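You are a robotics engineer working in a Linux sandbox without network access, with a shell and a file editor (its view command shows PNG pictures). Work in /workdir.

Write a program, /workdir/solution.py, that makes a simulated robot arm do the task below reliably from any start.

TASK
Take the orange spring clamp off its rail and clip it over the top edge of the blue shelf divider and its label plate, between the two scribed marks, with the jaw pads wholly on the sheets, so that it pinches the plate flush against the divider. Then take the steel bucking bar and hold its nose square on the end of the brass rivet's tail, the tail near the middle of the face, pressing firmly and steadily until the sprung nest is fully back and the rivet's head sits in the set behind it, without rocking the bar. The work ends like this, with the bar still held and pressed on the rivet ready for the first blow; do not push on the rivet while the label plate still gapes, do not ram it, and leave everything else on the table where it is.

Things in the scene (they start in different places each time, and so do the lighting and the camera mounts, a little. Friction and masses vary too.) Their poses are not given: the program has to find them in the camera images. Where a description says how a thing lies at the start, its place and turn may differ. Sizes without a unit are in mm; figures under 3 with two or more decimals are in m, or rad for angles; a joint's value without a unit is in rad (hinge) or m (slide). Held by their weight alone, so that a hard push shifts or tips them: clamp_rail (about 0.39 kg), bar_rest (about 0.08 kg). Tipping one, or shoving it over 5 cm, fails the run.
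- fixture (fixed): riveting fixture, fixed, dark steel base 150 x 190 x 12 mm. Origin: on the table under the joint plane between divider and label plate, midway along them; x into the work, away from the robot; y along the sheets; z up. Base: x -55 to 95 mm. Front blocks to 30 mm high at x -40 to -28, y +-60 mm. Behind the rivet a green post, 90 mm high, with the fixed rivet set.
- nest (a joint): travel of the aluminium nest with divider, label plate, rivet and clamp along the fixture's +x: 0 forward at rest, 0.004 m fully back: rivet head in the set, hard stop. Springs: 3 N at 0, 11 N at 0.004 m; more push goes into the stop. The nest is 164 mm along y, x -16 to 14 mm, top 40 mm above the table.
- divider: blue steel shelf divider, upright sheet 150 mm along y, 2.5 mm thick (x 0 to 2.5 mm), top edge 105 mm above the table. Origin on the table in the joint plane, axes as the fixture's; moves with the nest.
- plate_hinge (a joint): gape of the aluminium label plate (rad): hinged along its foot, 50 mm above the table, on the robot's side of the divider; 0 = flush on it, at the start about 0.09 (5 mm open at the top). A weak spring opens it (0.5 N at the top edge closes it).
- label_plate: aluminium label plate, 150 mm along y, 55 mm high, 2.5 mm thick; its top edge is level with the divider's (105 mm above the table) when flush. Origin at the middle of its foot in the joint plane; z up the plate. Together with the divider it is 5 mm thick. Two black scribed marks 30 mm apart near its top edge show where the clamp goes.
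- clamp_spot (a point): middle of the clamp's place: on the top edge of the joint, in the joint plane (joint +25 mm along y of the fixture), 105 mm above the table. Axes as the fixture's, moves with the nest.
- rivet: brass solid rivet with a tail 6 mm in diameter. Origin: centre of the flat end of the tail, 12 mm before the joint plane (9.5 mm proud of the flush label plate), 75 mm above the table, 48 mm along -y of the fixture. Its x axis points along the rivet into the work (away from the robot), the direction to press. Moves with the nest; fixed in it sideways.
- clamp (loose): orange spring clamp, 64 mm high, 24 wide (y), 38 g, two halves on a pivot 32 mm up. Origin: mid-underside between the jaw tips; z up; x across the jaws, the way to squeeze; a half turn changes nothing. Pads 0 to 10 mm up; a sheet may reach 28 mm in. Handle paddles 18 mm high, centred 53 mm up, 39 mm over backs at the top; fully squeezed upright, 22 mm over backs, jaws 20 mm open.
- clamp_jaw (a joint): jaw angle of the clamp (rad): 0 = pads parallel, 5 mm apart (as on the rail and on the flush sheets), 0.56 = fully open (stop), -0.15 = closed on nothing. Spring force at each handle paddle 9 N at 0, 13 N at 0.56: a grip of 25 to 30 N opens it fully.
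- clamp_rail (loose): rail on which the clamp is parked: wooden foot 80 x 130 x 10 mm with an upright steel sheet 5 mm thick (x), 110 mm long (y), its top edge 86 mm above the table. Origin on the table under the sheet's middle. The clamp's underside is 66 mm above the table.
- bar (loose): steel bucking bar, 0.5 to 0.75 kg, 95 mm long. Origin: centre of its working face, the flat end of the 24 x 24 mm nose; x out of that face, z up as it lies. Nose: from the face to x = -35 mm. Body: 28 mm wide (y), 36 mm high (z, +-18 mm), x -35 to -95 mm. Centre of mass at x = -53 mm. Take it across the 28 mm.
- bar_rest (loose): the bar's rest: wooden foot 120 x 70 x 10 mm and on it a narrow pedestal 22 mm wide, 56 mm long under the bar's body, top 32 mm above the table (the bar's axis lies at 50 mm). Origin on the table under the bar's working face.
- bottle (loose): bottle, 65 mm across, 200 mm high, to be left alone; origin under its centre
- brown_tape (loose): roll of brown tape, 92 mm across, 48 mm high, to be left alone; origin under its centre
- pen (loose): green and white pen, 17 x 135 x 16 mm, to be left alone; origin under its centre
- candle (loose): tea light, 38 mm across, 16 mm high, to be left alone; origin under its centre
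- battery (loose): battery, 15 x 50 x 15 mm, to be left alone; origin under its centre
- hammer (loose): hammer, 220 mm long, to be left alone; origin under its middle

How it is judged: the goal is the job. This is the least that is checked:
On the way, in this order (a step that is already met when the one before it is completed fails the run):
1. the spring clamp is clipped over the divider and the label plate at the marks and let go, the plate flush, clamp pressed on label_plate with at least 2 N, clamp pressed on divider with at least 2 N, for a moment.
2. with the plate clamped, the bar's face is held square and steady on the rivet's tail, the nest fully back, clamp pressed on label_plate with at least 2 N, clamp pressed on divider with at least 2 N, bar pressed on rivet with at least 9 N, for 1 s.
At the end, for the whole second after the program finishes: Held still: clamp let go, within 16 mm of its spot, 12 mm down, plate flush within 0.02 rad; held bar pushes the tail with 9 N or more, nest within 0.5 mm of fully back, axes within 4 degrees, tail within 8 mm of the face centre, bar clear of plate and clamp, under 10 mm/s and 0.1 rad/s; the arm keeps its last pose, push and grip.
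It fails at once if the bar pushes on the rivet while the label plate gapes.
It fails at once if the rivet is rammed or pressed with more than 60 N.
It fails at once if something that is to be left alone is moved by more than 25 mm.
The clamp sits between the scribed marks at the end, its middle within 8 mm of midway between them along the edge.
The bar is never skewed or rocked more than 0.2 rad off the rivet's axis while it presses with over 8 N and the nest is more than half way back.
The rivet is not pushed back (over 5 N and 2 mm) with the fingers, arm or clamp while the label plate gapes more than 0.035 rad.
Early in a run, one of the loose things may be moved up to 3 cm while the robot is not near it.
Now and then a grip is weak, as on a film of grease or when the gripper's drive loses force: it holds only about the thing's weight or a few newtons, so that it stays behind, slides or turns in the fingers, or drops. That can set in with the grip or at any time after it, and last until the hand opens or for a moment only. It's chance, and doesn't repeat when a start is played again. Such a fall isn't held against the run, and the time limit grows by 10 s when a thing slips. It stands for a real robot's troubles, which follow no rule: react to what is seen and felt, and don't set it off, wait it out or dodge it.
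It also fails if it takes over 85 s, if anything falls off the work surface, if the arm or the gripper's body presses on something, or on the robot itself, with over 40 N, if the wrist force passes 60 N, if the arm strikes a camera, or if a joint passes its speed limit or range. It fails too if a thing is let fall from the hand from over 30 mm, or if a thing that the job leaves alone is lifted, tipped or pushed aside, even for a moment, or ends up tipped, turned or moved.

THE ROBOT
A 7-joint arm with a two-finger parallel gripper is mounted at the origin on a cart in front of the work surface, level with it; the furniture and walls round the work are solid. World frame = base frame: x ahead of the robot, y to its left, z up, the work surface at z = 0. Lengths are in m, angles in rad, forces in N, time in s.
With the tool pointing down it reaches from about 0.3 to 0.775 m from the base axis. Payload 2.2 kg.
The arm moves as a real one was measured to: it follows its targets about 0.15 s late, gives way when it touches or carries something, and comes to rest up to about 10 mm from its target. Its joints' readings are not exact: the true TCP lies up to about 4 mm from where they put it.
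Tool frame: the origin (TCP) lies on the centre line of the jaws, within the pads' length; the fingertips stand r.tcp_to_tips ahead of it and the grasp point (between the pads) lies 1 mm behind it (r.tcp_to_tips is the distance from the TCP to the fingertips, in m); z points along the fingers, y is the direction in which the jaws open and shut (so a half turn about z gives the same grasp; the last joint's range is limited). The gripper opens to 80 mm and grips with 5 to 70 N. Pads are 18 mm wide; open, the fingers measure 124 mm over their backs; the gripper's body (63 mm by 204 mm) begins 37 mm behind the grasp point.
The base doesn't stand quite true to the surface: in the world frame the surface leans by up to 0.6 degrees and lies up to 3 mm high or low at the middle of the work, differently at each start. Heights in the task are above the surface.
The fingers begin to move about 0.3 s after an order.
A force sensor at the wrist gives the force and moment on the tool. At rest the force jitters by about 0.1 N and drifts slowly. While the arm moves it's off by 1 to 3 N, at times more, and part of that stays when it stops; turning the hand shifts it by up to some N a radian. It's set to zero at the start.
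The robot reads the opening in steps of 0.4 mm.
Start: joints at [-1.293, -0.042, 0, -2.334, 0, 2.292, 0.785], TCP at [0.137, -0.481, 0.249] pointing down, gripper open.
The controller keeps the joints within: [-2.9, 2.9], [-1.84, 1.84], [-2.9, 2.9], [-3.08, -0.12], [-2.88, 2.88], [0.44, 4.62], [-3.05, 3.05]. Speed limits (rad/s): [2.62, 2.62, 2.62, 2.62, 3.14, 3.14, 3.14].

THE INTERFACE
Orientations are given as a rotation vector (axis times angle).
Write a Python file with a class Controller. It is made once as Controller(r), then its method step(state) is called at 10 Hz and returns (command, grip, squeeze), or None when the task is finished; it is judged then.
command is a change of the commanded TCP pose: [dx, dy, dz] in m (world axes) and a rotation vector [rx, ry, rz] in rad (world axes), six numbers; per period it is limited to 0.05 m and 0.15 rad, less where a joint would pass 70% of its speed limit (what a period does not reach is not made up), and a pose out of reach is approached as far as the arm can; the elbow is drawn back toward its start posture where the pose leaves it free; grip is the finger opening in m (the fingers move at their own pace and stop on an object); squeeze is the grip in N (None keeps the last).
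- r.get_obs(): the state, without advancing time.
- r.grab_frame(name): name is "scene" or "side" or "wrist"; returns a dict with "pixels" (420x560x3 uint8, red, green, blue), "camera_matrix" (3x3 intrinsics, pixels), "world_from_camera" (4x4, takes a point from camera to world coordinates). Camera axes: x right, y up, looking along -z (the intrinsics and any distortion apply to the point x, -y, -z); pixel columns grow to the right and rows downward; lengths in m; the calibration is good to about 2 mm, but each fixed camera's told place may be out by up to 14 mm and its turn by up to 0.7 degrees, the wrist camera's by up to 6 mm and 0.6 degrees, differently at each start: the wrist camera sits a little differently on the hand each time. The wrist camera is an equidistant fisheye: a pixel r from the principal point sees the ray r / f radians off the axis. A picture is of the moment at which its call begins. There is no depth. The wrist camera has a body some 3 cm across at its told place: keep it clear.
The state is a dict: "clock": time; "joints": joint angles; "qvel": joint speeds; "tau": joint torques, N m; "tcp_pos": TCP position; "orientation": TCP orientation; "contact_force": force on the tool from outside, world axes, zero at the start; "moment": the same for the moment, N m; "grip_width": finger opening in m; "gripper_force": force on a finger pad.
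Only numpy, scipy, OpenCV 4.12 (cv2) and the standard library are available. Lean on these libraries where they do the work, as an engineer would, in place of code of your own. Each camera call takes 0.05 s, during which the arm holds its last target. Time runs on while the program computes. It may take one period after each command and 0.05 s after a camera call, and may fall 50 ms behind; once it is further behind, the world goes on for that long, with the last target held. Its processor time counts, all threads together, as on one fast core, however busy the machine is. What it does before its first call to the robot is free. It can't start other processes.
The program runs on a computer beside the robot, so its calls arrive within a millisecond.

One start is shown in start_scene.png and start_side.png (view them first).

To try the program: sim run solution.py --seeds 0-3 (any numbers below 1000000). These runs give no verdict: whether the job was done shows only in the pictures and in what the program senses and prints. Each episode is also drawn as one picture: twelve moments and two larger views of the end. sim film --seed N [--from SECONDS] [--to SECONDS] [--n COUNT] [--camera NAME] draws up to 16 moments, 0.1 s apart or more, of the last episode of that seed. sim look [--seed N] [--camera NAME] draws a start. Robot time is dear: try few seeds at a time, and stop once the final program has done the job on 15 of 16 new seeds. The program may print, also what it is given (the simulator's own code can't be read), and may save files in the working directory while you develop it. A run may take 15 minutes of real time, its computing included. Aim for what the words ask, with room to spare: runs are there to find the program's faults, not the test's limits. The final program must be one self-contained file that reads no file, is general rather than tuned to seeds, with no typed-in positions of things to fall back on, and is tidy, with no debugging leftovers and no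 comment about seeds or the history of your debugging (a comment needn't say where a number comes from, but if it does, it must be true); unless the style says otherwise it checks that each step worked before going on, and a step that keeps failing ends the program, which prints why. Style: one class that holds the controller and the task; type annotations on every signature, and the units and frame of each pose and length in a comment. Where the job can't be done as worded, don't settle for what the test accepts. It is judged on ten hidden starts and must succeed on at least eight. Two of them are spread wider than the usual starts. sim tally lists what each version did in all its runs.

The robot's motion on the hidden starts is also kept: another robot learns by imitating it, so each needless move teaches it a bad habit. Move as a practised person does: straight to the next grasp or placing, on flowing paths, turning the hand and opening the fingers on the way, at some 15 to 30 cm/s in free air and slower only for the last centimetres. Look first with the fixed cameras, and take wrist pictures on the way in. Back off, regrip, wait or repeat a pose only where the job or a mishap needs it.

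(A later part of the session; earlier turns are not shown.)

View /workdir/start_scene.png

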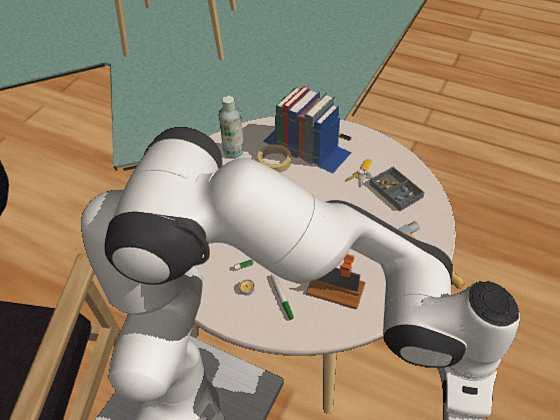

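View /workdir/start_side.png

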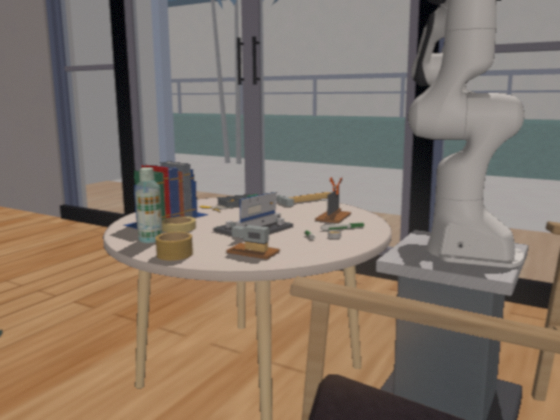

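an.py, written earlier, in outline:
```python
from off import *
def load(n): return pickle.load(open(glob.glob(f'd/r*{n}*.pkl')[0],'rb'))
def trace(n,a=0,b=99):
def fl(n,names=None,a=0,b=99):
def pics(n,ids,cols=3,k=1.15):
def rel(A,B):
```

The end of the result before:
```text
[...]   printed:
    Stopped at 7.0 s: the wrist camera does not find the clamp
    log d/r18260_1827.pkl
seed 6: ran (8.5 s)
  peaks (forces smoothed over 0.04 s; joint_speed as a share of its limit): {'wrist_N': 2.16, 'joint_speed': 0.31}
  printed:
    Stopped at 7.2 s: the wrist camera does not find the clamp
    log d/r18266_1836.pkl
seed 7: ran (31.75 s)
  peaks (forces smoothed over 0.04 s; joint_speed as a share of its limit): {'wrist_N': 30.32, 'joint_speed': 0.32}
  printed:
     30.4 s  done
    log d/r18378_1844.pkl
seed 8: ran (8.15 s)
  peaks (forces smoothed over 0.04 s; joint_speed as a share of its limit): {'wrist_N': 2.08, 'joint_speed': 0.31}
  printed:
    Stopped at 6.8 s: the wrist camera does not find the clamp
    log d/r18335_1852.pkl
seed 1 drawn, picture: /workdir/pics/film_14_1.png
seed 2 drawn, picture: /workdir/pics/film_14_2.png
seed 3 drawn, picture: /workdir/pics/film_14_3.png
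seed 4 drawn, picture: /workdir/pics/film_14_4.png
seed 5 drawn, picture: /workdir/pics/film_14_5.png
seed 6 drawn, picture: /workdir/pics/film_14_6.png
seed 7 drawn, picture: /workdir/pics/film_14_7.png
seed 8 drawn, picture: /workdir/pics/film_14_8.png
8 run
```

```bash
cd /workdir; python3 -c "
from an import *
for n in (1793,1795,1844): summ(n)
for n in (1798,1796): print(n);fl(n,['fixture']);print([desc(L['th']['fixture'][0]) for L in load(n)[0][::30]])
for n in (1827,1836,1852): print(n);fl(n,['rail','clamp'],0,4.5);print([desc(L['th']['rail'][0]) for L in load(n)[0][::30]])
I=[]
for n,ids in((1798,(12,22,30)),(1796,(12,22,30)),(1827,(8,12,20)),(1836,(8,12,20))):
  pics(n,ids,3,1);I.append(cv2.imread('m.png'))
cv2.imwrite('m.png',np.vstack(I))
trace(1793,0,13)"
```

View /workdir/m.png

```text
== 1793 T 30.2
  t 5.8 held (True, False) w 21.5 err [-0.8  0.2  5.6] q7 2.00 ref [ 0.49 -0.15  0.12 -1.44  0.01 -0.  ]
  t 11.9 held (False, False) w 54.8 err [-0.9  0.1  7.3] q7 2.58 ref [ 0.66  0.02  0.15 -1.74  0.01  0.  ]
  t 17.6 held (False, True) w 27.6 err [-0.5 -0.3  6.4] q7 1.52 ref [ 0.52  0.24  0.06 -0.25  0.    0.01]
  clamp on fix [  1.8  25.1  89.2  -0.6 -10.2   5.7] 0.62
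  clamp on fix [ 1.8 24.9 89.2 -0.1 -9.4  6.5] 0.64
  clamp on fix [ 1.7 24.7 89.7 -0.7 -9.3  9.9] 0.68
   clamp in hand [   -1.2     0.2    58.4 -1569.2     0.8     0.3] [   -1.3     0.2    58.6 -1566.7    -0.7    -1.9] 0.92 0.92 0.87 0.85 0.81 0.79 0.83 0.84 0.81 0.91 0.89 0.84 0.92 0.88 0.93 0.92 0.94
   bar in hand [53.4  0.1 -0.3 -3.3 -1.4  1.5] [53.4 -0.1 -0.5 -5.5  2.3  1. ] 0.81 0.81 0.85 0.96 0.96 0.94 0.96 0.96 0.92 0.79 0.69 0.70 0.66 0.86 0.84 0.83 0.90 0.87 0.90 0.83 0.83 0.87 0.83 0.83 0.90 0.83 0.83 0.83 0.83 0.87 0.87 0.86
== 1795 T 31.2
  t 6.2 held (True, False) w 21.5 err [-0.4  0.1  6.7] q7 2.47 ref [ 0.51 -0.25  0.12 -2.11  0.01  0.01]
  t 12.7 held (False, False) w 54.8 err [-1.1 -0.2  5.4] q7 2.49 ref [ 0.58  0.09  0.15 -1.53  0.01  0.01]
  t 18.6 held (False, True) w 27.6 err [-0.4 -0.4  6.1] q7 1.49 ref [ 0.37  0.25  0.05 -0.01 -0.01 -0.  ]
  clamp on fix [  2.1  25.7  91.3  -1.5 -11.6   0.8] 0.6
  clamp on fix [  2.1  25.7  91.2  -0.9 -12.6   1. ] 0.61
  clamp on fix [  2.1  25.5  91.4  -1.4 -12.4   2.2] 0.62
   clamp in hand [    0.3     0.3    57.7 -1570.9    -0.3    -3.9] [    0.3     0.3    57.7 -1570.3    -0.3    -3.5] 0.96 0.96 0.86 0.84 0.85 0.87 0.81 0.79 0.76 0.92 0.93 0.89 0.93 0.94 0.93 0.93 0.93 0.92 0.92 0.93 0.93 0.93
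   bar in hand [53.6  0.2  0.1 -1.8 -6.3  2.2] [ 53.5   0.1   0.4  -2.9 -10.4   2.5] 0.93 0.93 0.94 0.91 0.93 0.91 0.91 0.94 0.94 0.93 0.89 0.92 0.89 0.88 0.84 0.81 0.81 0.81 0.87 0.84 0.87 0.81 0.88 0.88 0.88 0.81 0.87 0.91 0.88 0.88 0.84 0.87
== 1844 T 30.4
  t 5.6 held (True, False) w 21.5 err [-0.8  0.3  5.7] q7 2.03 ref [ 0.49 -0.29  0.12 -1.74  0.01 -0.  ]
  t 11.3 held (False, False) w 54.8 err [-0.1  0.   5.6] q7 2.49 ref [ 0.58 -0.01  0.15 -1.69  0.02  0.02]
  t 17.5 held (False, True) w 27.6 err [-0.5 -0.4  6.5] q7 1.62 ref [ 0.47  0.33  0.06 -0.16  0.    0.01]
  clamp on fix [  2.1  25.1  91.1  -1.9 -24.1  -1.5] 0.62
  clamp on fix [  1.9  24.6  91.3  -0.3 -22.1  -2.4] 0.65
  clamp on fix [  2.   24.6  91.8  -0.9 -22.3  -0. ] 0.66
   clamp in hand [   -0.      1.     58.8 -1577.4   -12.     -0.2] [   -0.1     1.     59.1 -1578.3   -13.7    -2.8] 0.97 0.96 0.92 0.84 0.76 0.79 0.82 0.80 0.95 0.94 0.94 0.98 0.96 0.96 0.98 0.99 0.99
   bar in hand [53.6  0.  -0.5 -2.6 -2.1  2.2] [53.5 -0.1 -0.4 -3.1 -1.6  1.8] 0.94 0.94 0.93 0.89 0.93 0.94 0.94 0.94 0.94 0.94 0.94 0.85 0.81 0.80 0.83 0.91 0.91 0.91 0.91 0.91 0.88 0.88 0.91 0.91 0.91 0.88 0.88 0.88 0.84 0.88 0.88 0.91 0.88
1798
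f10 2.20 fixture   28/148/218 0.19 [596.7  71.5  -3.5] [-1.369  0.007 -0.008]
f11 2.45 fixture   12/133/216 0.09 [616.1  74.7   0.4] [-0.973  0.003 -0.002]
f12 2.70 fixture   7/80/202 0.09 [623.3  79.    0.2] [-0.919 -0.    -0.   ]
['None', 'None', '[552.567  37.963  -0.356   0.      0.      0.   ]']
1796
['None', 'None', '[468.315 -15.785   1.424   0.      0.      0.   ]', '[468.315 -15.785   1.424   0.      0.      0.   ]']
1827
f4 0.70 rail      98/100/185 0.98 [ 499.3 -258.5   -1.3] [-0.549 -0.006  0.008]
f5 0.95 rail      130/142/142 0.92 [ 499.8 -258.4   -1.9] [-0.547 -0.007  0.007]
f5 0.95 clamp     32/34/47 0.94 [ 502.9 -250.3   66. ] [-0.523 -0.01   0.005]
f6 1.20 rail      87/89/89 0.98 [ 500.4 -258.1   -2.4] [-0.547 -0.008  0.008]
f6 1.20 clamp     0/0/0 0.00 [ 502.9 -250.3   66. ] [-0.523 -0.01   0.005]
f7 1.45 rail      125/131/131 0.95 [ 500.8 -257.9   -2.8] [-0.546 -0.009  0.009]
f7 1.45 clamp     0/0/0 0.00 [ 502.9 -250.3   66. ] [-0.523 -0.01   0.005]
f8 1.70 rail      151/156/156 0.97 [ 501.6 -257.5   -3.4] [-0.546 -0.009  0.008]
f8 1.70 clamp     73/77/77 0.95 [ 505.7 -248.8   64.4] [-0.545 -0.005  0.003]
f9 1.95 rail      148/150/150 0.99 [ 501.9 -257.6   -3.6] [-0.545 -0.008  0.009]
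f9 1.95 clamp     95/97/97 0.98 [ 507.2 -247.7   62.2] [-0.544 -0.007  0.005]
f10 2.20 rail      120/123/123 0.98 [ 501.8 -258.    -3.9] [-0.545 -0.008  0.009]
f10 2.20 clamp     90/93/93 0.97 [ 507.3 -247.8   61.8] [-0.543 -0.007  0.008]
f11 2.45 rail      119/121/121 0.98 [ 502.1 -258.2   -3.9] [-0.545 -0.008  0.009]
f11 2.45 clamp     93/94/94 0.99 [ 507.6 -248.    61.9] [-0.543 -0.008  0.009]
f12 2.70 rail      120/120/120 1.00 [ 501.9 -258.2   -4. ] [-0.544 -0.008  0.009]
f12 2.70 clamp     92/92/92 1.00 [ 507.5 -247.9   61.8] [-0.543 -0.008  0.01 ]
f13 2.95 rail      118/119/119 0.99 [ 502.  -258.2   -4. ] [-0.544 -0.008  0.009]
f13 2.95 clamp     94/94/94 1.00 [ 507.6 -248.    61.8] [-0.542 -0.008  0.01 ]
f14 3.20 rail      118/118/118 1.00 [ 501.9 -258.3   -4. ] [-0.544 -0.008  0.009]
f14 3.20 clamp     95/95/95 1.00 [ 507.6 -248.    61.8] [-0.542 -0.008  0.01 ]
f15 3.45 rail      117/119/119 0.98 [ 502.  -258.4   -4.1] [-0.544 -0.008  0.009]
f15 3.45 clamp     96/96/96 1.00 [ 507.6 -248.1   61.8] [-0.542 -0.008  0.011]
f16 3.70 rail      118/118/118 1.00 [ 501.9 -258.4   -4.1] [-0.544 -0.008  0.009]
f16 3.70 clamp     96/96/96 1.00 [ 507.6 -248.1   61.8] [-0.542 -0.008  0.011]
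f17 3.95 rail      118/118/118 1.00 [ 501.9 -258.4   -4. ] [-0.543 -0.008  0.009]
f17 3.95 clamp     97/97/97 1.00 [ 507.6 -248.1   61.9] [-0.542 -0.007  0.01 ]
f18 4.20 rail      118/118/118 1.00 [ 501.9 -258.4   -4.1] [-0.543 -0.008  0.009]
f18 4.20 clamp     95/95/95 1.00 [ 507.6 -248.1   61.9] [-0.541 -0.007  0.01 ]
['[ 543.961 -329.976    0.      -0.618    0.       0.   ]', '[ 501.933 -258.385   -4.084   -0.544   -0.008    0.009]', '[ 501.89  -258.418   -4.063   -0.543   -0.008    0.009]', '[ 501.89  -258.418   -4.063   -0.543   -0.008    0.009]', '[ 501.89  -258.418   -4.063   -0.543   -0.008    0.009]', '[ 501.89  -258.418   -4.063   -0.543   -0.008    0.009]', '[ 501.89  -258.418   -4.063   -0.543   -0.008    0.009]', '[ 501.89  -258.418   -4.063   -0.543   -0.008    0.009]', '[ 501.89  -258.418   -4.063   -0.543   -0.008    0.009]']
1836
f12 2.70 rail      91/92/195 0.99 [456.2 309.5   3.4] [-0.009  0.006 -0.   ]
f15 3.45 rail      172/195/195 0.88 [457.3 309.5   3.1] [-0.005  0.009  0.008]
f15 3.45 clamp     103/105/105 0.98 [458.  326.3  68.6] [-0.011  0.008  0.007]
f16 3.70 rail      155/155/155 1.00 [457.5 309.6   2.9] [-0.005  0.009  0.006]
f16 3.70 clamp     99/103/103 0.96 [458.1 326.7  67.9] [-0.009  0.008  0.006]
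f17 3.95 rail      151/153/153 0.99 [457.7 309.4   2.9] [-0.006  0.008  0.005]
f17 3.95 clamp     98/99/99 0.99 [458.2 326.7  67.7] [-0.009  0.008  0.006]
f18 4.20 rail      150/152/152 0.99 [457.8 309.2   2.9] [-0.006  0.008  0.004]
f18 4.20 clamp     98/100/100 0.98 [458.2 326.6  67.7] [-0.008  0.008  0.006]
f19 4.45 rail      152/152/152 1.00 [457.8 309.2   2.9] [-0.006  0.008  0.003]
f19 4.45 clamp     95/96/96 0.99 [458.2 326.5  67.9] [-0.008  0.009  0.006]
['[485.144 285.294   0.      0.      0.      0.   ]', '[457.476 309.6     2.927  -0.005   0.009   0.006]']
1852
f14 3.20 rail      178/196/196 0.91 [501.9 182.4  -0.8] [-0.206  0.004  0.   ]
f14 3.20 clamp     100/102/102 0.98 [505.6 198.9  63.9] [-0.204  0.007 -0.002]
f15 3.45 rail      147/155/155 0.95 [501.9 182.5  -0.9] [-0.204  0.005 -0.   ]
f15 3.45 clamp     105/110/110 0.95 [505.5 198.7  63.9] [-0.203  0.007 -0.002]
f16 3.70 rail      144/156/156 0.92 [502.  182.3  -1. ] [-0.204  0.004 -0.002]
f16 3.70 clamp     95/100/100 0.95 [505.5 198.6  63.9] [-0.204  0.007 -0.001]
f17 3.95 rail      144/155/155 0.93 [502.  182.2  -1. ] [-0.203  0.005 -0.002]
f17 3.95 clamp     99/101/101 0.98 [505.5 198.4  64. ] [-0.204  0.007 -0.001]
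f18 4.20 rail      146/153/153 0.95 [502.1 182.1  -0.9] [-0.203  0.004 -0.002]
f18 4.20 clamp     96/98/98 0.98 [505.5 198.3  64.1] [-0.204  0.007 -0.   ]
f19 4.45 rail      145/153/153 0.95 [502.1 182.   -0.9] [-0.203  0.004 -0.002]
f19 4.45 clamp     91/93/93 0.98 [505.5 198.2  64.2] [-0.204  0.007 -0.   ]
['[518.583 153.241   0.     -0.168   0.      0.   ]', '[502.008 182.344  -0.959  -0.204   0.004  -0.002]']
 0.00 f1   cpu 180 [ 136.8 -479.7  248.3] ref [ 141.2 -475.6  248.1] -1.29 err [-0.1 -0.1  0.1 -0.1 -0.2 -0.1] F [0. 0. 0.] w80.5 g0
 0.20 f2   cpu 128 [ 136.8 -479.7  248.3] ref [ 157.9 -460.5  247.3] -1.29 err [ 0.  -0.  -0.1 -0.   0.1  0.1] F [-0.2 -0.2 -0.3] w80.5 g0
 0.35 f2   cpu   1 [ 140.  -478.7  248.3] ref [ 173.4 -446.3  246.6] -1.3 err [-4.1 -0.5  0.2 16.9 -0.7  0.6] F [-1.8 -0.9 -0.1] w80.5 g0
 0.45 f3   cpu  41 [ 150.1 -473.6  246.9] ref [ 202.9 -418.7  245.1] -1.3 err [-10.7  -1.9   2.9  26.8  -7.    1.1] F [-1. -2. -1.] w78.2 g0
 0.60 f3   cpu   2 [ 177.4 -455.2  244. ] ref [ 222.5 -400.1  244.2] -1.3 err [-21.6  -7.8   3.5  25.7  -7.6   2.4] F [-0.7 -0.  -0.2] w64.6 g0
 0.70 f4   cpu  36 [ 196.1 -438.9  243.1] ref [ 251.5 -371.9  242.8] -1.3 err [-23.   -9.9   3.7  35.1 -12.7  -2.8] F [ 0.5 -0.6  0.8] w59.0 g0
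 0.85 f4   cpu   0 [ 229.2 -407.4  242.4] ref [ 270.6 -352.9  241.8] -1.31 err [-26.2 -14.6   1.8  25.6  -5.7   4. ] F [1.3 0.3 0.1] w58.2 g0
 0.95 f5   cpu 172 [ 245.9 -389.1  242.4] ref [ 297.6 -328.   239.8] -1.33 err [-22.1 -12.6   1.6  33.1  -7.9  -0.9] F [-1.  -0.8  0.4] w57.8 g0
 1.10 f5   cpu   1 [ 274.9 -358.4  241.2] ref [ 315.1 -313.7  238.3] -1.36 err [-23.2 -15.2   1.3  28.7  -1.9   3.4] F [1.2 0.5 0.6] w57.8 g0
 1.20 f6   cpu 114 [ 290.5 -342.3  240.5] ref [ 343.2 -288.8  236.4] -1.37 err [-19.2 -10.8   1.3  47.   -2.1  -0.6] F [-2.2 -1.  -0.2] w57.8 g0
 1.35 f6   cpu   4 [ 316.8 -317.2  238.8] ref [ 362.2 -271.7  235.2] -1.38 err [-19.5 -11.9   0.7  39.9   3.8   3.3] F [-0.8  0.1 -1.8] w57.8 g0
 1.45 f7   cpu  60 [ 331.7 -302.7  238.6] ref [ 391.1 -244.7  233.9] -1.4 err [-15.9 -10.9  -1.2  41.3   7.6  -2.1] F [-0.7 -0.6 -2. ] w57.8 g0
 1.60 f7   cpu   2 [ 358.8 -273.9  239. ] ref [ 410.3 -226.7  233. ] -1.41 err [-16.  -16.2  -3.6  30.8  19.1  -2.8] F [ 0.7  1.9 -0.7] w57.8 g0
 1.70 f8   cpu  53 [ 375.  -257.4  239.7] ref [ 439.6 -198.7  231.6] -1.42 err [-13.4 -13.3  -5.8  37.3  24.   -8.5] F [-0.3 -1.7 -0.8] w57.8 g0
 1.85 f8   cpu  47 [ 404.2 -227.7  239.4] ref [ 458.8 -179.9  230.5] -1.43 err [-14.9 -17.9  -5.   29.1  16.5 -12.2] F [ 0.8  1.  -0.7] w57.8 g0
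 1.95 f9   cpu 159 [ 421.2 -211.   238.6] ref [ 480.1 -159.1  220.3] -1.44 err [-12.4 -14.2  -6.   29.8  15.2 -15.8] F [-3.  -0.9  0.1] w57.8 g0
 2.10 f9   cpu   2 [ 450.4 -181.7  237.1] ref [ 487.7 -151.6  206.8] -1.44 err [-12.5 -16.6  -4.1  10.7  20.   -9.6] F [ 1.7  1.3 -0.3] w57.8 g0
 2.20 f10  cpu 102 [ 463.3 -168.5  232.5] ref [ 488.3 -151.2  204.9] -1.44 err [-5.1 -8.9 -0.6 10.3 23.2 -6.3] F [-0.1  1.4  0. ] w57.8 g0
 2.35 f10  cpu   3 [ 477.8 -153.5  215.7] ref [ 490.2 -149.4  198.6] -1.44 err [ 1.  -4.8  8.6 -3.6  8.  -3.4] F [ 0.9  2.3 -0.6] w57.8 g0
 2.45 f11  cpu  69 [ 480.6 -153.5  206.9] ref [ 493.2 -146.9  179.5] -1.44 err [ 6.1  4.3  3.4 -4.9 -5.  -1.7] F [-0.1  0.4 -1. ] w57.8 g0
 2.60 f11  cpu   3 [ 481.4 -158.6  201.9] ref [ 493.4 -146.7  176.7] -1.44 err [ 6.9  8.4  2.6 -0.1 -6.  -2.3] F [ 0.1 -1.   0.8] w57.8 g0
 2.70 f12  cpu  64 [ 482.5 -156.7  195.5] ref [ 493.8 -146.1  171. ] -1.44 err [ 7.3  6.5  3.5 -3.1 -4.6  0.6] F [-0.8 -0.9  0.8] w57.8 g0
 2.85 f12  cpu   1 [ 485.4 -150.5  180.3] ref [ 494.  -145.8  163.4] -1.44 err [ 6.2  2.3  3.5 -5.4 -9.8  2.5] F [-0.5  0.8 -1. ] w57.8 g0
 2.95 f13  cpu  75 [ 486.7 -149.   175.2] ref [ 494.3 -145.8  154.2] -1.45 err [ 5.4  2.3  1.8 -4.8 -6.7  1.2] F [-0.2 -0.5  0.1] w57.8 g0
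 3.10 f13  cpu   3 [ 488.1 -148.6  170. ] ref [ 494.3 -145.8  150.3] -1.45 err [ 4.8  2.8  0.5 -3.2 -3.9  0.6] F [-0.   0.2 -0.2] w57.8 g0
 3.20 f14  cpu  74 [ 488.8 -148.6  165.3] ref [ 494.3 -145.9  145.7] -1.44 err [ 4.2  2.9 -1.2 -2.4 -2.6  0.2] F [-0.5 -0.5  0.6] w57.8 g0
 3.35 f14  cpu   3 [ 489.9 -147.7  156.4] ref [ 494.3 -145.9  143.2] -1.44 err [ 3.5  1.6 -0.4 -1.7 -5.   1. ] F [ 0.4 -0.7  0.2] w57.8 g0
 3.45 f15  cpu  81 [ 490.7 -147.2  152.6] ref [ 494.4 -145.9  139.6] -1.44 err [ 2.5  1.2 -1.8 -1.  -3.7  0.1] F [-0.5  0.1  0. ] w57.8 g0
 3.60 f15  cpu   4 [ 492.1 -146.4  148.8] ref [ 494.4 -145.9  137. ] -1.44 err [ 1.3  0.4 -2.7 -0.2 -2.8  0.2] F [-0.2 -0.1  0.3] w57.8 g0
 3.70 f16  cpu  67 [ 492.8 -146.1  146.8] ref [ 494.4 -145.9  133.8] -1.45 err [ 1.   0.1 -3.3 -0.4 -1.5 -0.1] F [-0.1 -0.5  0.5] w57.8 g0
 3.85 f16  cpu   2 [ 493.2 -145.8  142.4] ref [ 494.4 -145.9  132.5] -1.45 err [ 0.8 -0.  -1.8 -1.  -1.3  0.2] F [-0.4  0.1  0.8] w57.8 g0
 3.95 f17  cpu  76 [ 493.4 -145.8  139.5] ref [ 494.4 -145.9  131.1] -1.45 err [ 0.5  0.1 -1.6  0.1 -0.9 -0.4] F [0.4 0.2 0.4] w57.8 g0
 4.10 f17  cpu   0 [ 493.8 -145.9  135.6] ref [ 494.4 -145.9  130.3] -1.45 err [ 0.1  0.  -1.3 -0.5 -1.2  0.4] F [ 0.  -0.5 -0.3] w57.8 g0
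 4.20 f18  cpu  75 [ 494.2 -146.   134.3] ref [ 494.4 -145.9  129.1] -1.44 err [-0.2  0.3 -1.7 -0.7 -0.2  0.5] F [-0.2 -0.2  0.2] w57.8 g0
 4.35 f18  cpu   3 [ 494.4 -146.1  132.9] ref [ 494.4 -145.9  124.5] -1.44 err [-0.1  0.1 -1.5 -1.8  1.2  1.4] F [-0.2 -0.1 -0.1] w57.8 g0
 4.45 f19  cpu  66 [ 494.5 -146.1  132. ] ref [ 494.4 -146.   119.3] -1.44 err [-0.5  0.3 -1.5 -1.5  2.6  0.6] F [0.1 0.2 0.4] w57.8 g0
 4.60 f19  cpu   2 [ 494.4 -146.1  128.1] ref [ 494.4 -146.   117.2] -1.44 err [-0.5  0.1  1.7 -2.   1.4  0.7] F [ 0.1 -0.1  0.5] w57.8 g0
 4.70 f19  cpu   0 [ 494.4 -146.   124. ] ref [ 494.4 -146.   117.2] -1.44 err [-0.3 -0.1  1.8 -1.  -0.1  0.7] F [-0.2 -0.6  0.9] w57.8 g0
 4.80 f19  cpu   0 [ 494.2 -146.1  119.8] ref [ 494.4 -146.   117.2] -1.44 err [-0.1  0.2  1.3 -0.6 -0.8  1.7] F [ 0.2  0.2 -0.5] w57.8 g0
 4.90 f20  cpu  15 [ 494.3 -146.2  117.8] ref [ 494.4 -146.   117.2] -1.44 err [-0.2  0.4 -0.3 -1.3  1.5  1.7] F [-0.2 -0.2 -0.6] w57.8 g0
 5.05 f20  cpu   1 [ 495.  -146.5  118.1] ref [ 494.4 -146.   117.2] -1.44 err [-1.   0.6 -1.1 -2.4  3.9  1.8] F [-0.4 -0.   0.1] w57.8 g0
 5.15 f20  cpu   2 [ 495.3 -146.5  118.2] ref [ 494.4 -146.   117.2] -1.44 err [-0.8  0.7 -0.9 -2.4  4.9  2.6] F [-0.2 -0.3 -0. ] w57.8 g0
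 5.25 f20  cpu   1 [ 495.2 -146.7  118. ] ref [ 494.4 -146.   117.2] -1.44 err [-0.6  0.8 -0.6 -3.   6.   3.7] F [-0.   0.   0.1] w57.8 g0
 5.35 f20  cpu   1 [ 495.1 -146.9  117.9] ref [ 494.4 -146.   117.2] -1.44 err [-0.6  1.1 -0.7 -2.6  7.4  3.8] F [-0.1  0.   0.1] w51.8 g0
 5.45 f20  cpu   0 [ 495.1 -147.1  117.8] ref [ 494.4 -146.   117.2] -1.44 err [-0.5  1.1 -0.4 -3.   8.2  4.4] F [ 0.1 -0.3 -0. ] w42.3 g0
 5.55 f20  cpu   0 [ 495.  -147.2  117.7] ref [ 494.4 -146.   117.2] -1.44 err [-0.7  1.2 -0.5 -1.9  8.6  4.2] F [-0.2 -0.3 -0.4] w32.5 g9
 5.65 f20  cpu   1 [ 495.1 -147.   117.6] ref [ 494.4 -146.   117.2] -1.44 err [-0.8  0.8 -0.6  2.8  6.2  3.4] F [-0.1  0.1 -0.7] w22.7 g11
 5.75 f20  cpu   0 [ 495.1 -146.5  117.6] ref [ 494.4 -146.   117.2] -1.44 err [-0.8  0.2 -0.5  7.4  3.8  2.9] F [ 0.1 -0.5 -0.3] w21.5 g45
 5.85 f20  cpu  13 [ 495.2 -146.2  117.5] ref [ 494.4 -146.   123.2] -1.44 err [-0.8 -0.  -0.2 11.   2.3  2.7] F [-0.3 -0.6 -0.2] w21.5 g45
 5.95 f21  cpu  17 [ 495.2 -146.   117.4] ref [ 494.4 -146.   145.7] -1.44 err [-0.6 -0.3  0.  11.6 -0.3  2.3] F [-0.3 -0.1 -0.3] w21.5 g45
 6.10 f21  cpu   2 [ 492.7 -144.5  116. ] ref [ 494.4 -145.8  166.7] -1.45 err [  3.3  -2.4   3.9  -3.7 -21.   13.8] F [-0.3  0.1 -1.3] w21.5 g45
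 6.20 f22  cpu  28 [ 492.9 -144.6  121.2] ref [ 496.  -135.7  196.6] -1.45 err [  1.1  -0.9   1.7  -5.7 -21.6  13.7] F [ 0.1  0.8 -3.3] w21.5 g45
 6.35 f22  cpu   3 [ 496.3 -146.9  150.6] ref [ 497.7 -124.3  204.8] -1.46 err [ -0.2   0.5 -12.9   4.  -17.3  11.6] F [ 0.1  1.8 -0.1] w21.5 g45
 6.45 f23  cpu  24 [ 496.8 -143.1  173.2] ref [502.1 -95.8 208.8] -1.47 err [ -0.3  -3.9 -13.   24.8 -22.   10.7] F [ 1.4 -1.6  1. ] w21.5 g45
 6.60 f23  cpu   4 [ 498.3 -124.6  200.2] ref [506.  -70.6 208.8] -1.49 err [ -0.1 -14.4  -7.3  24.9 -17.3   8.3] F [-0.6 -2.3  1. ] w21.5 g45
 6.70 f24  cpu  27 [ 499.9 -106.8  204.2] ref [512.  -30.9 208.8] -1.51 err [ -1.8 -18.9   2.3  28.  -16.1   7.5] F [ 0.5 -0.7 -1. ] w21.5 g45
 6.85 f24  cpu   2 [508.  -68.8 204.9] ref [515.8  -6.4 208.8] -1.52 err [ -7.6 -28.5   3.3  23.8 -14.4  -8.1] F [1.4 0.4 0.6] w21.5 g45
 6.95 f25  cpu  91 [511.9 -44.8 205.5] ref [531.5  17.4 208.8] -1.55 err [ -5.9 -25.1   2.8  28.8 -11.2  -8.9] F [ 0.6 -1.4 -0. ] w21.5 g45
 7.10 f25  cpu   2 [515.7  -4.1 207.1] ref [546.5  24.6 208.8] -1.58 err [ -3.1 -27.3   0.8  17.3  -7.1 -10.8] F [0.3 2.4 0.4] w21.5 g45
 7.20 f26  cpu 162 [518.7  11.8 208. ] ref [563.9  32.9 208.1] -1.61 err [ -0.3 -16.3   0.6  21.3 -12.1  -6.4] F [-0.4  0.  -0.2] w21.5 g45
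 7.35 f26  cpu   3 [532.8  24.8 208.4] ref [579.8  33.2 206.7] -1.63 err [ -3.3  -6.1   1.5  11.9 -12.7  -6.1] F [-1.5  0.9 -0.4] w21.5 g45
 7.45 f27  cpu  72 [545.   27.  207.4] ref [596.7  33.4 203.9] -1.66 err [ -2.4   0.2   1.8  10.5 -13.1  -8. ] F [-0.2 -0.9 -0.2] w21.5 g45
 7.60 f27  cpu   1 [566.3  27.3 205.5] ref [612.3  29.9 202.1] -1.68 err [ -4.5   6.6   4.7   8.  -13.3  -0.5] F [ 0.8 -0.5  0.7] w21.5 g45
 7.70 f28  cpu 125 [578.2  26.1 203. ] ref [628.   25.8 200.4] -1.7 err [ -1.5   7.9   4.3   6.1 -11.4  -1.4] F [-0.4  0.3 -0.9] w21.5 g45
 7.85 f28  cpu   3 [597.6  24.6 200.9] ref [641.1  20.6 200.6] -1.72 err [-2.4  8.2  4.   4.  -9.3  3. ] F [-1.1 -1.6 -0.7] w21.5 g45
 7.95 f29  cpu  64 [608.6  23.3 200.1] ref [651.1  23.5 186.5] -1.73 err [ 1.2  6.3  1.4  0.8 -6.4  1.3] F [-1.4 -0.4 -0.8] w21.5 g45
 8.10 f29  cpu   0 [626.1  19.5 201.1] ref [653.3  22.6 185.8] -1.74 err [-1.2  5.3 -0.6 -0.6 -6.  -7.8] F [ 0.8 -1.1  2. ] w21.5 g45
 8.20 f30  cpu  33 [636.4  20.  198.5] ref [654.6  22.3 184.4] -1.74 err [  1.3   0.4   0.6  -2.5  -4.3 -11.8] F [ 0.4 -1.3  1.1] w21.5 g45
 8.35 f30  cpu   2 [643.7  24.7 186.8] ref [654.7  22.4 183.6] -1.74 err [  6.6  -2.7   4.9 -11.6  -1.7   3.4] F [ 0.   0.6 -1.2] w21.5 g45
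 8.45 f31  cpu  33 [646.9  25.3 183.9] ref [655.1  22.3 179.9] -1.74 err [  3.3  -2.4   0.6 -12.1  -1.1  -6.8] F [ 0.5 -0.8 -1.7] w21.5 g45
 8.60 f31  cpu   0 [653.   23.1 188.5] ref [655.3  22.5 172.3] -1.74 err [ -0.3  -0.1  -6.4 -10.2   0.5 -19.3] F [ 0.8 -0.5 -0.4] w21.5 g45
 8.70 f32  cpu  22 [653.7  22.2 188.4] ref [654.9  22.5 163.7] -1.74 err [  1.5   0.4  -4.1  -8.3   3.5 -12.3] F [ 0.2 -0.5  0.5] w21.5 g45
 8.85 f32  cpu   0 [651.4  22.1 178.2] ref [654.9  22.5 162.9] -1.74 err [ 5.  -0.   5.2 -7.1  8.3  8.4] F [-0.8 -0.4 -0.1] w21.5 g45
 8.95 f33  cpu  19 [650.6  22.2 170. ] ref [655.   22.6 161.7] -1.74 err [ 4.3  0.1  5.1 -6.4  8.6  8.4] F [-1.  -0.3 -1.2] w21.5 g45
 9.10 f33  cpu   0 [652.2  21.8 163.9] ref [655.   22.6 160.9] -1.74 err [ 1.4  0.9 -0.6 -6.1  9.9  3.1] F [-0.3 -0.4 -1. ] w21.5 g45
 9.20 f34  cpu  22 [653.9  21.6 165.4] ref [655.1  22.5 159.8] -1.74 err [-0.5  1.1 -4.6 -5.4 10.  -2. ] F [ 0.4  0.1 -1.1] w21.5 g45
 9.35 f34  cpu   0 [655.1  21.6 166.6] ref [655.1  22.5 158.9] -1.74 err [-0.1  1.  -4.9 -5.7 11.4 -1.1] F [-0.  -0.1 -0.4] w21.5 g45
 9.45 f35  cpu  40 [655.   21.6 165.8] ref [655.   22.5 157.7] -1.74 err [-0.2  1.1 -4.1 -5.7 12.1 -0.9] F [-0.1 -0.  -0.3] w21.5 g45
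 9.60 f35  cpu   0 [655.2  21.5 162.4] ref [655.   22.5 156.9] -1.74 err [-0.4  0.9 -1.2 -6.1 12.2 -0.9] F [ 0.1 -1.  -0.7] w21.5 g45
 9.70 f36  cpu  20 [655.3  21.5 160.1] ref [655.   22.4 155.8] -1.74 err [-0.7  0.8 -0.1 -4.4 10.7 -1.1] F [ 0.4 -0.7 -0.2] w21.5 g45
 9.85 f36  cpu   1 [655.6  21.8 157.9] ref [655.   22.4 151.5] -1.74 err [-0.8  0.4  0.1 -0.3  7.4 -0.5] F [-0.2 -0.2 -0.5] w21.5 g45
 9.95 f37  cpu  19 [655.7  22.  157.3] ref [655.   22.5 146.5] -1.74 err [-0.9  0.2 -0.6  2.4  4.9 -0.5] F [-0.3 -0.3 -0.4] w21.5 g45
10.10 f37  cpu   0 [655.8  22.2 154.3] ref [655.   22.5 144.8] -1.74 err [-1.   0.   2.1  5.9  2.8  0.9] F [ 0.  -0.5 -0.5] w21.5 g45
10.20 f37  cpu   2 [655.9  22.3 150.5] ref [655.   22.5 144.8] -1.74 err [-1.2 -0.   2.2  8.5  1.2  1.4] F [-0.7 -0.9 -0.1] w21.5 g45
10.30 f37  cpu   3 [656.   22.4 146.8] ref [655.   22.5 144.8] -1.74 err [-1.4 -0.2  1.3  8.7  0.9  1.3] F [ 0.3 -0.6 -1.2] w21.5 g45
10.40 f37  cpu   1 [656.2  22.4 145.4] ref [655.   22.5 144.8] -1.74 err [-1.4 -0.  -0.7  9.9  1.5  1. ] F [-0.4 -0.2 -0.8] w21.5 g45
10.50 f37  cpu   0 [656.5  22.6 145.4] ref [655.   22.5 144.8] -1.74 err [-1.6 -0.1 -0.8 10.4  1.1 -0.1] F [-0.3 -0.2 -0.2] w21.5 g45
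10.60 f37  cpu   1 [656.5  22.7 145.4] ref [655.   22.5 144.8] -1.74 err [-1.5 -0.3 -0.6  8.1  0.5  0.3] F [-0.4 -0.2 -0.2] w21.5 g45
10.70 f37  cpu   1 [656.5  22.7 145.4] ref [655.   22.5 144.8] -1.74 err [-1.5 -0.2 -0.7  4.6  0.3  0.4] F [ 0.2  0.2 -0.5] w21.5 g45
10.80 f37  cpu   0 [656.5  22.6 145.3] ref [655.   22.5 144.8] -1.74 err [-1.3 -0.2 -0.4  2.7  0.   1. ] F [-0.2 -0.3 -0. ] w21.5 g45
10.90 f37  cpu   0 [656.3  22.5 145. ] ref [655.   22.5 144.8] -1.74 err [-1.1  0.1  0.1  1.8 -0.1  1.2] F [-0.1 -0.3  0. ] w21.5 g45
11.00 f37  cpu   0 [656.   22.4 144.6] ref [655.   22.5 144.8] -1.74 err [-0.8 -0.1  0.5  0.4 -0.   1. ] F [-0.1 -0.2 -0.4] w21.5 g45
11.10 f37  cpu   0 [655.8  22.4 144.2] ref [655.   22.5 144.8] -1.74 err [-0.7 -0.2  0.9 -0.1 -0.   1. ] F [-0.4 -0.1 -0.4] w21.5 g45
11.20 f37  cpu   0 [655.8  22.5 144.1] ref [655.   22.5 144.8] -1.74 err [-0.8 -0.2  0.9 -0.4 -0.   0.4] F [-0.  0. -0.] w21.5 g45
11.30 f37  cpu   0 [655.8  22.5 144. ] ref [655.   22.5 144.8] -1.74 err [-0.8 -0.1  0.9  0.1  0.1  0.4] F [-0.3 -0.2 -0.3] w21.5 g45
11.40 f37  cpu   0 [655.9  22.4 144. ] ref [655.   22.5 144.8] -1.74 err [-0.7  0.1  1.   0.3 -0.1  0.8] F [-0.3 -0.3 -0.4] w28.0 g9
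11.50 f37  cpu   1 [655.5  22.5 143.6] ref [655.   22.5 144.8] -1.74 err [-0.2 -0.3  1.6 -0.1 -0.2  2. ] F [-1.1 -0.4 -0.8] w37.4 g7
11.60 f37  cpu   0 [655.7  22.4 143.4] ref [655.   22.5 144.8] -1.74 err [-0.9  0.1  1.2  0.2 -0.2 -1.4] F [-0.4 -0.3  0. ] w47.2 g0
11.70 f37  cpu   2 [655.9  22.4 143.5] ref [655.   22.5 144.8] -1.74 err [-1.1 -0.   1.1  0.2 -0.7 -2.4] F [-0.1 -0.2  0. ] w54.1 g0
11.80 f37  cpu   0 [655.9  22.4 143.5] ref [655.   22.5 144.8] -1.74 err [-0.9  0.   1.4  0.  -0.5 -1.1] F [-0.5  0.  -0. ] w54.8 g0
11.90 f37  cpu  24 [655.9  22.4 143.5] ref [655.   22.5 150.8] -1.74 err [-0.9  0.1  1.3 -0.  -0.3 -1.5] F [-0.2 -0.4  0.2] w54.8 g0
12.00 f38  cpu  39 [656.   22.5 143.8] ref [655.   22.6 173.3] -1.74 err [-1.2 -0.3  0.5 -0.5 -1.5 -2.5] F [-0.  -0.4  0. ] w54.8 g0
12.15 f38  cpu   0 [654.2  23.  146.9] ref [653.3  25.1 187.3] -1.72 err [ 2.7 -0.9 -2.9 -3.1 -5.1 15. ] F [ 0.2  0.3 -1.4] w55.2 g0
12.25 f39  cpu  30 [653.9  23.5 157.3] ref [648.6  32.  193.9] -1.67 err [  2.   -1.3 -10.5 -17.7 -10.4  11.7] F [ 1.4 -0.9 -2.1] w55.2 g0
12.40 f39  cpu   2 [651.6  24.6 184.8] ref [643.7  39.2 193.8] -1.62 err [  5.9  -2.  -17.1 -47.7  -3.1  14.7] F [-0.   0.3  2.5] w55.2 g0
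12.50 f40  cpu  25 [648.3  28.7 194.2] ref [631.9  56.6 192.6] -1.5 err [  4.9  -4.4  -8.  -65.1  -5.1   4.7] F [-0.1 -2.5  0.9] w55.2 g0
12.65 f40  cpu   0 [645.8  40.4 196.2] ref [623.2  69.7 191.6] -1.41 err [  1.3  -9.6  -1.5 -77.7  -9.3  -3. ] F [ 0.5 -0.8  1.3] w55.2 g0
12.75 f41  cpu  26 [641.7  50.9 193.5] ref [609.9  89.2 190.3] -1.27 err [   1.9  -12.4    2.7 -100.2  -17.2    2.4] F [ 2.2 -0.8  1.3] w55.2 g0
12.90 f41  cpu   0 [630.   73.4 189.6] ref [601.1 102.2 189.4] -1.18 err [  3.3 -17.8   2.9 -93.8 -23.4   1.8] F [-0.8  1.2 -0.5] w55.2 g0
13.00 f42  cpu  28 [621.7  85.9 189.4] ref [588.  122.  188.3] -1.04 err [   3.1  -15.8    2.  -101.5  -25.9    1.4] F [ 0.  -1.  -0.4] w55.2 g0
```

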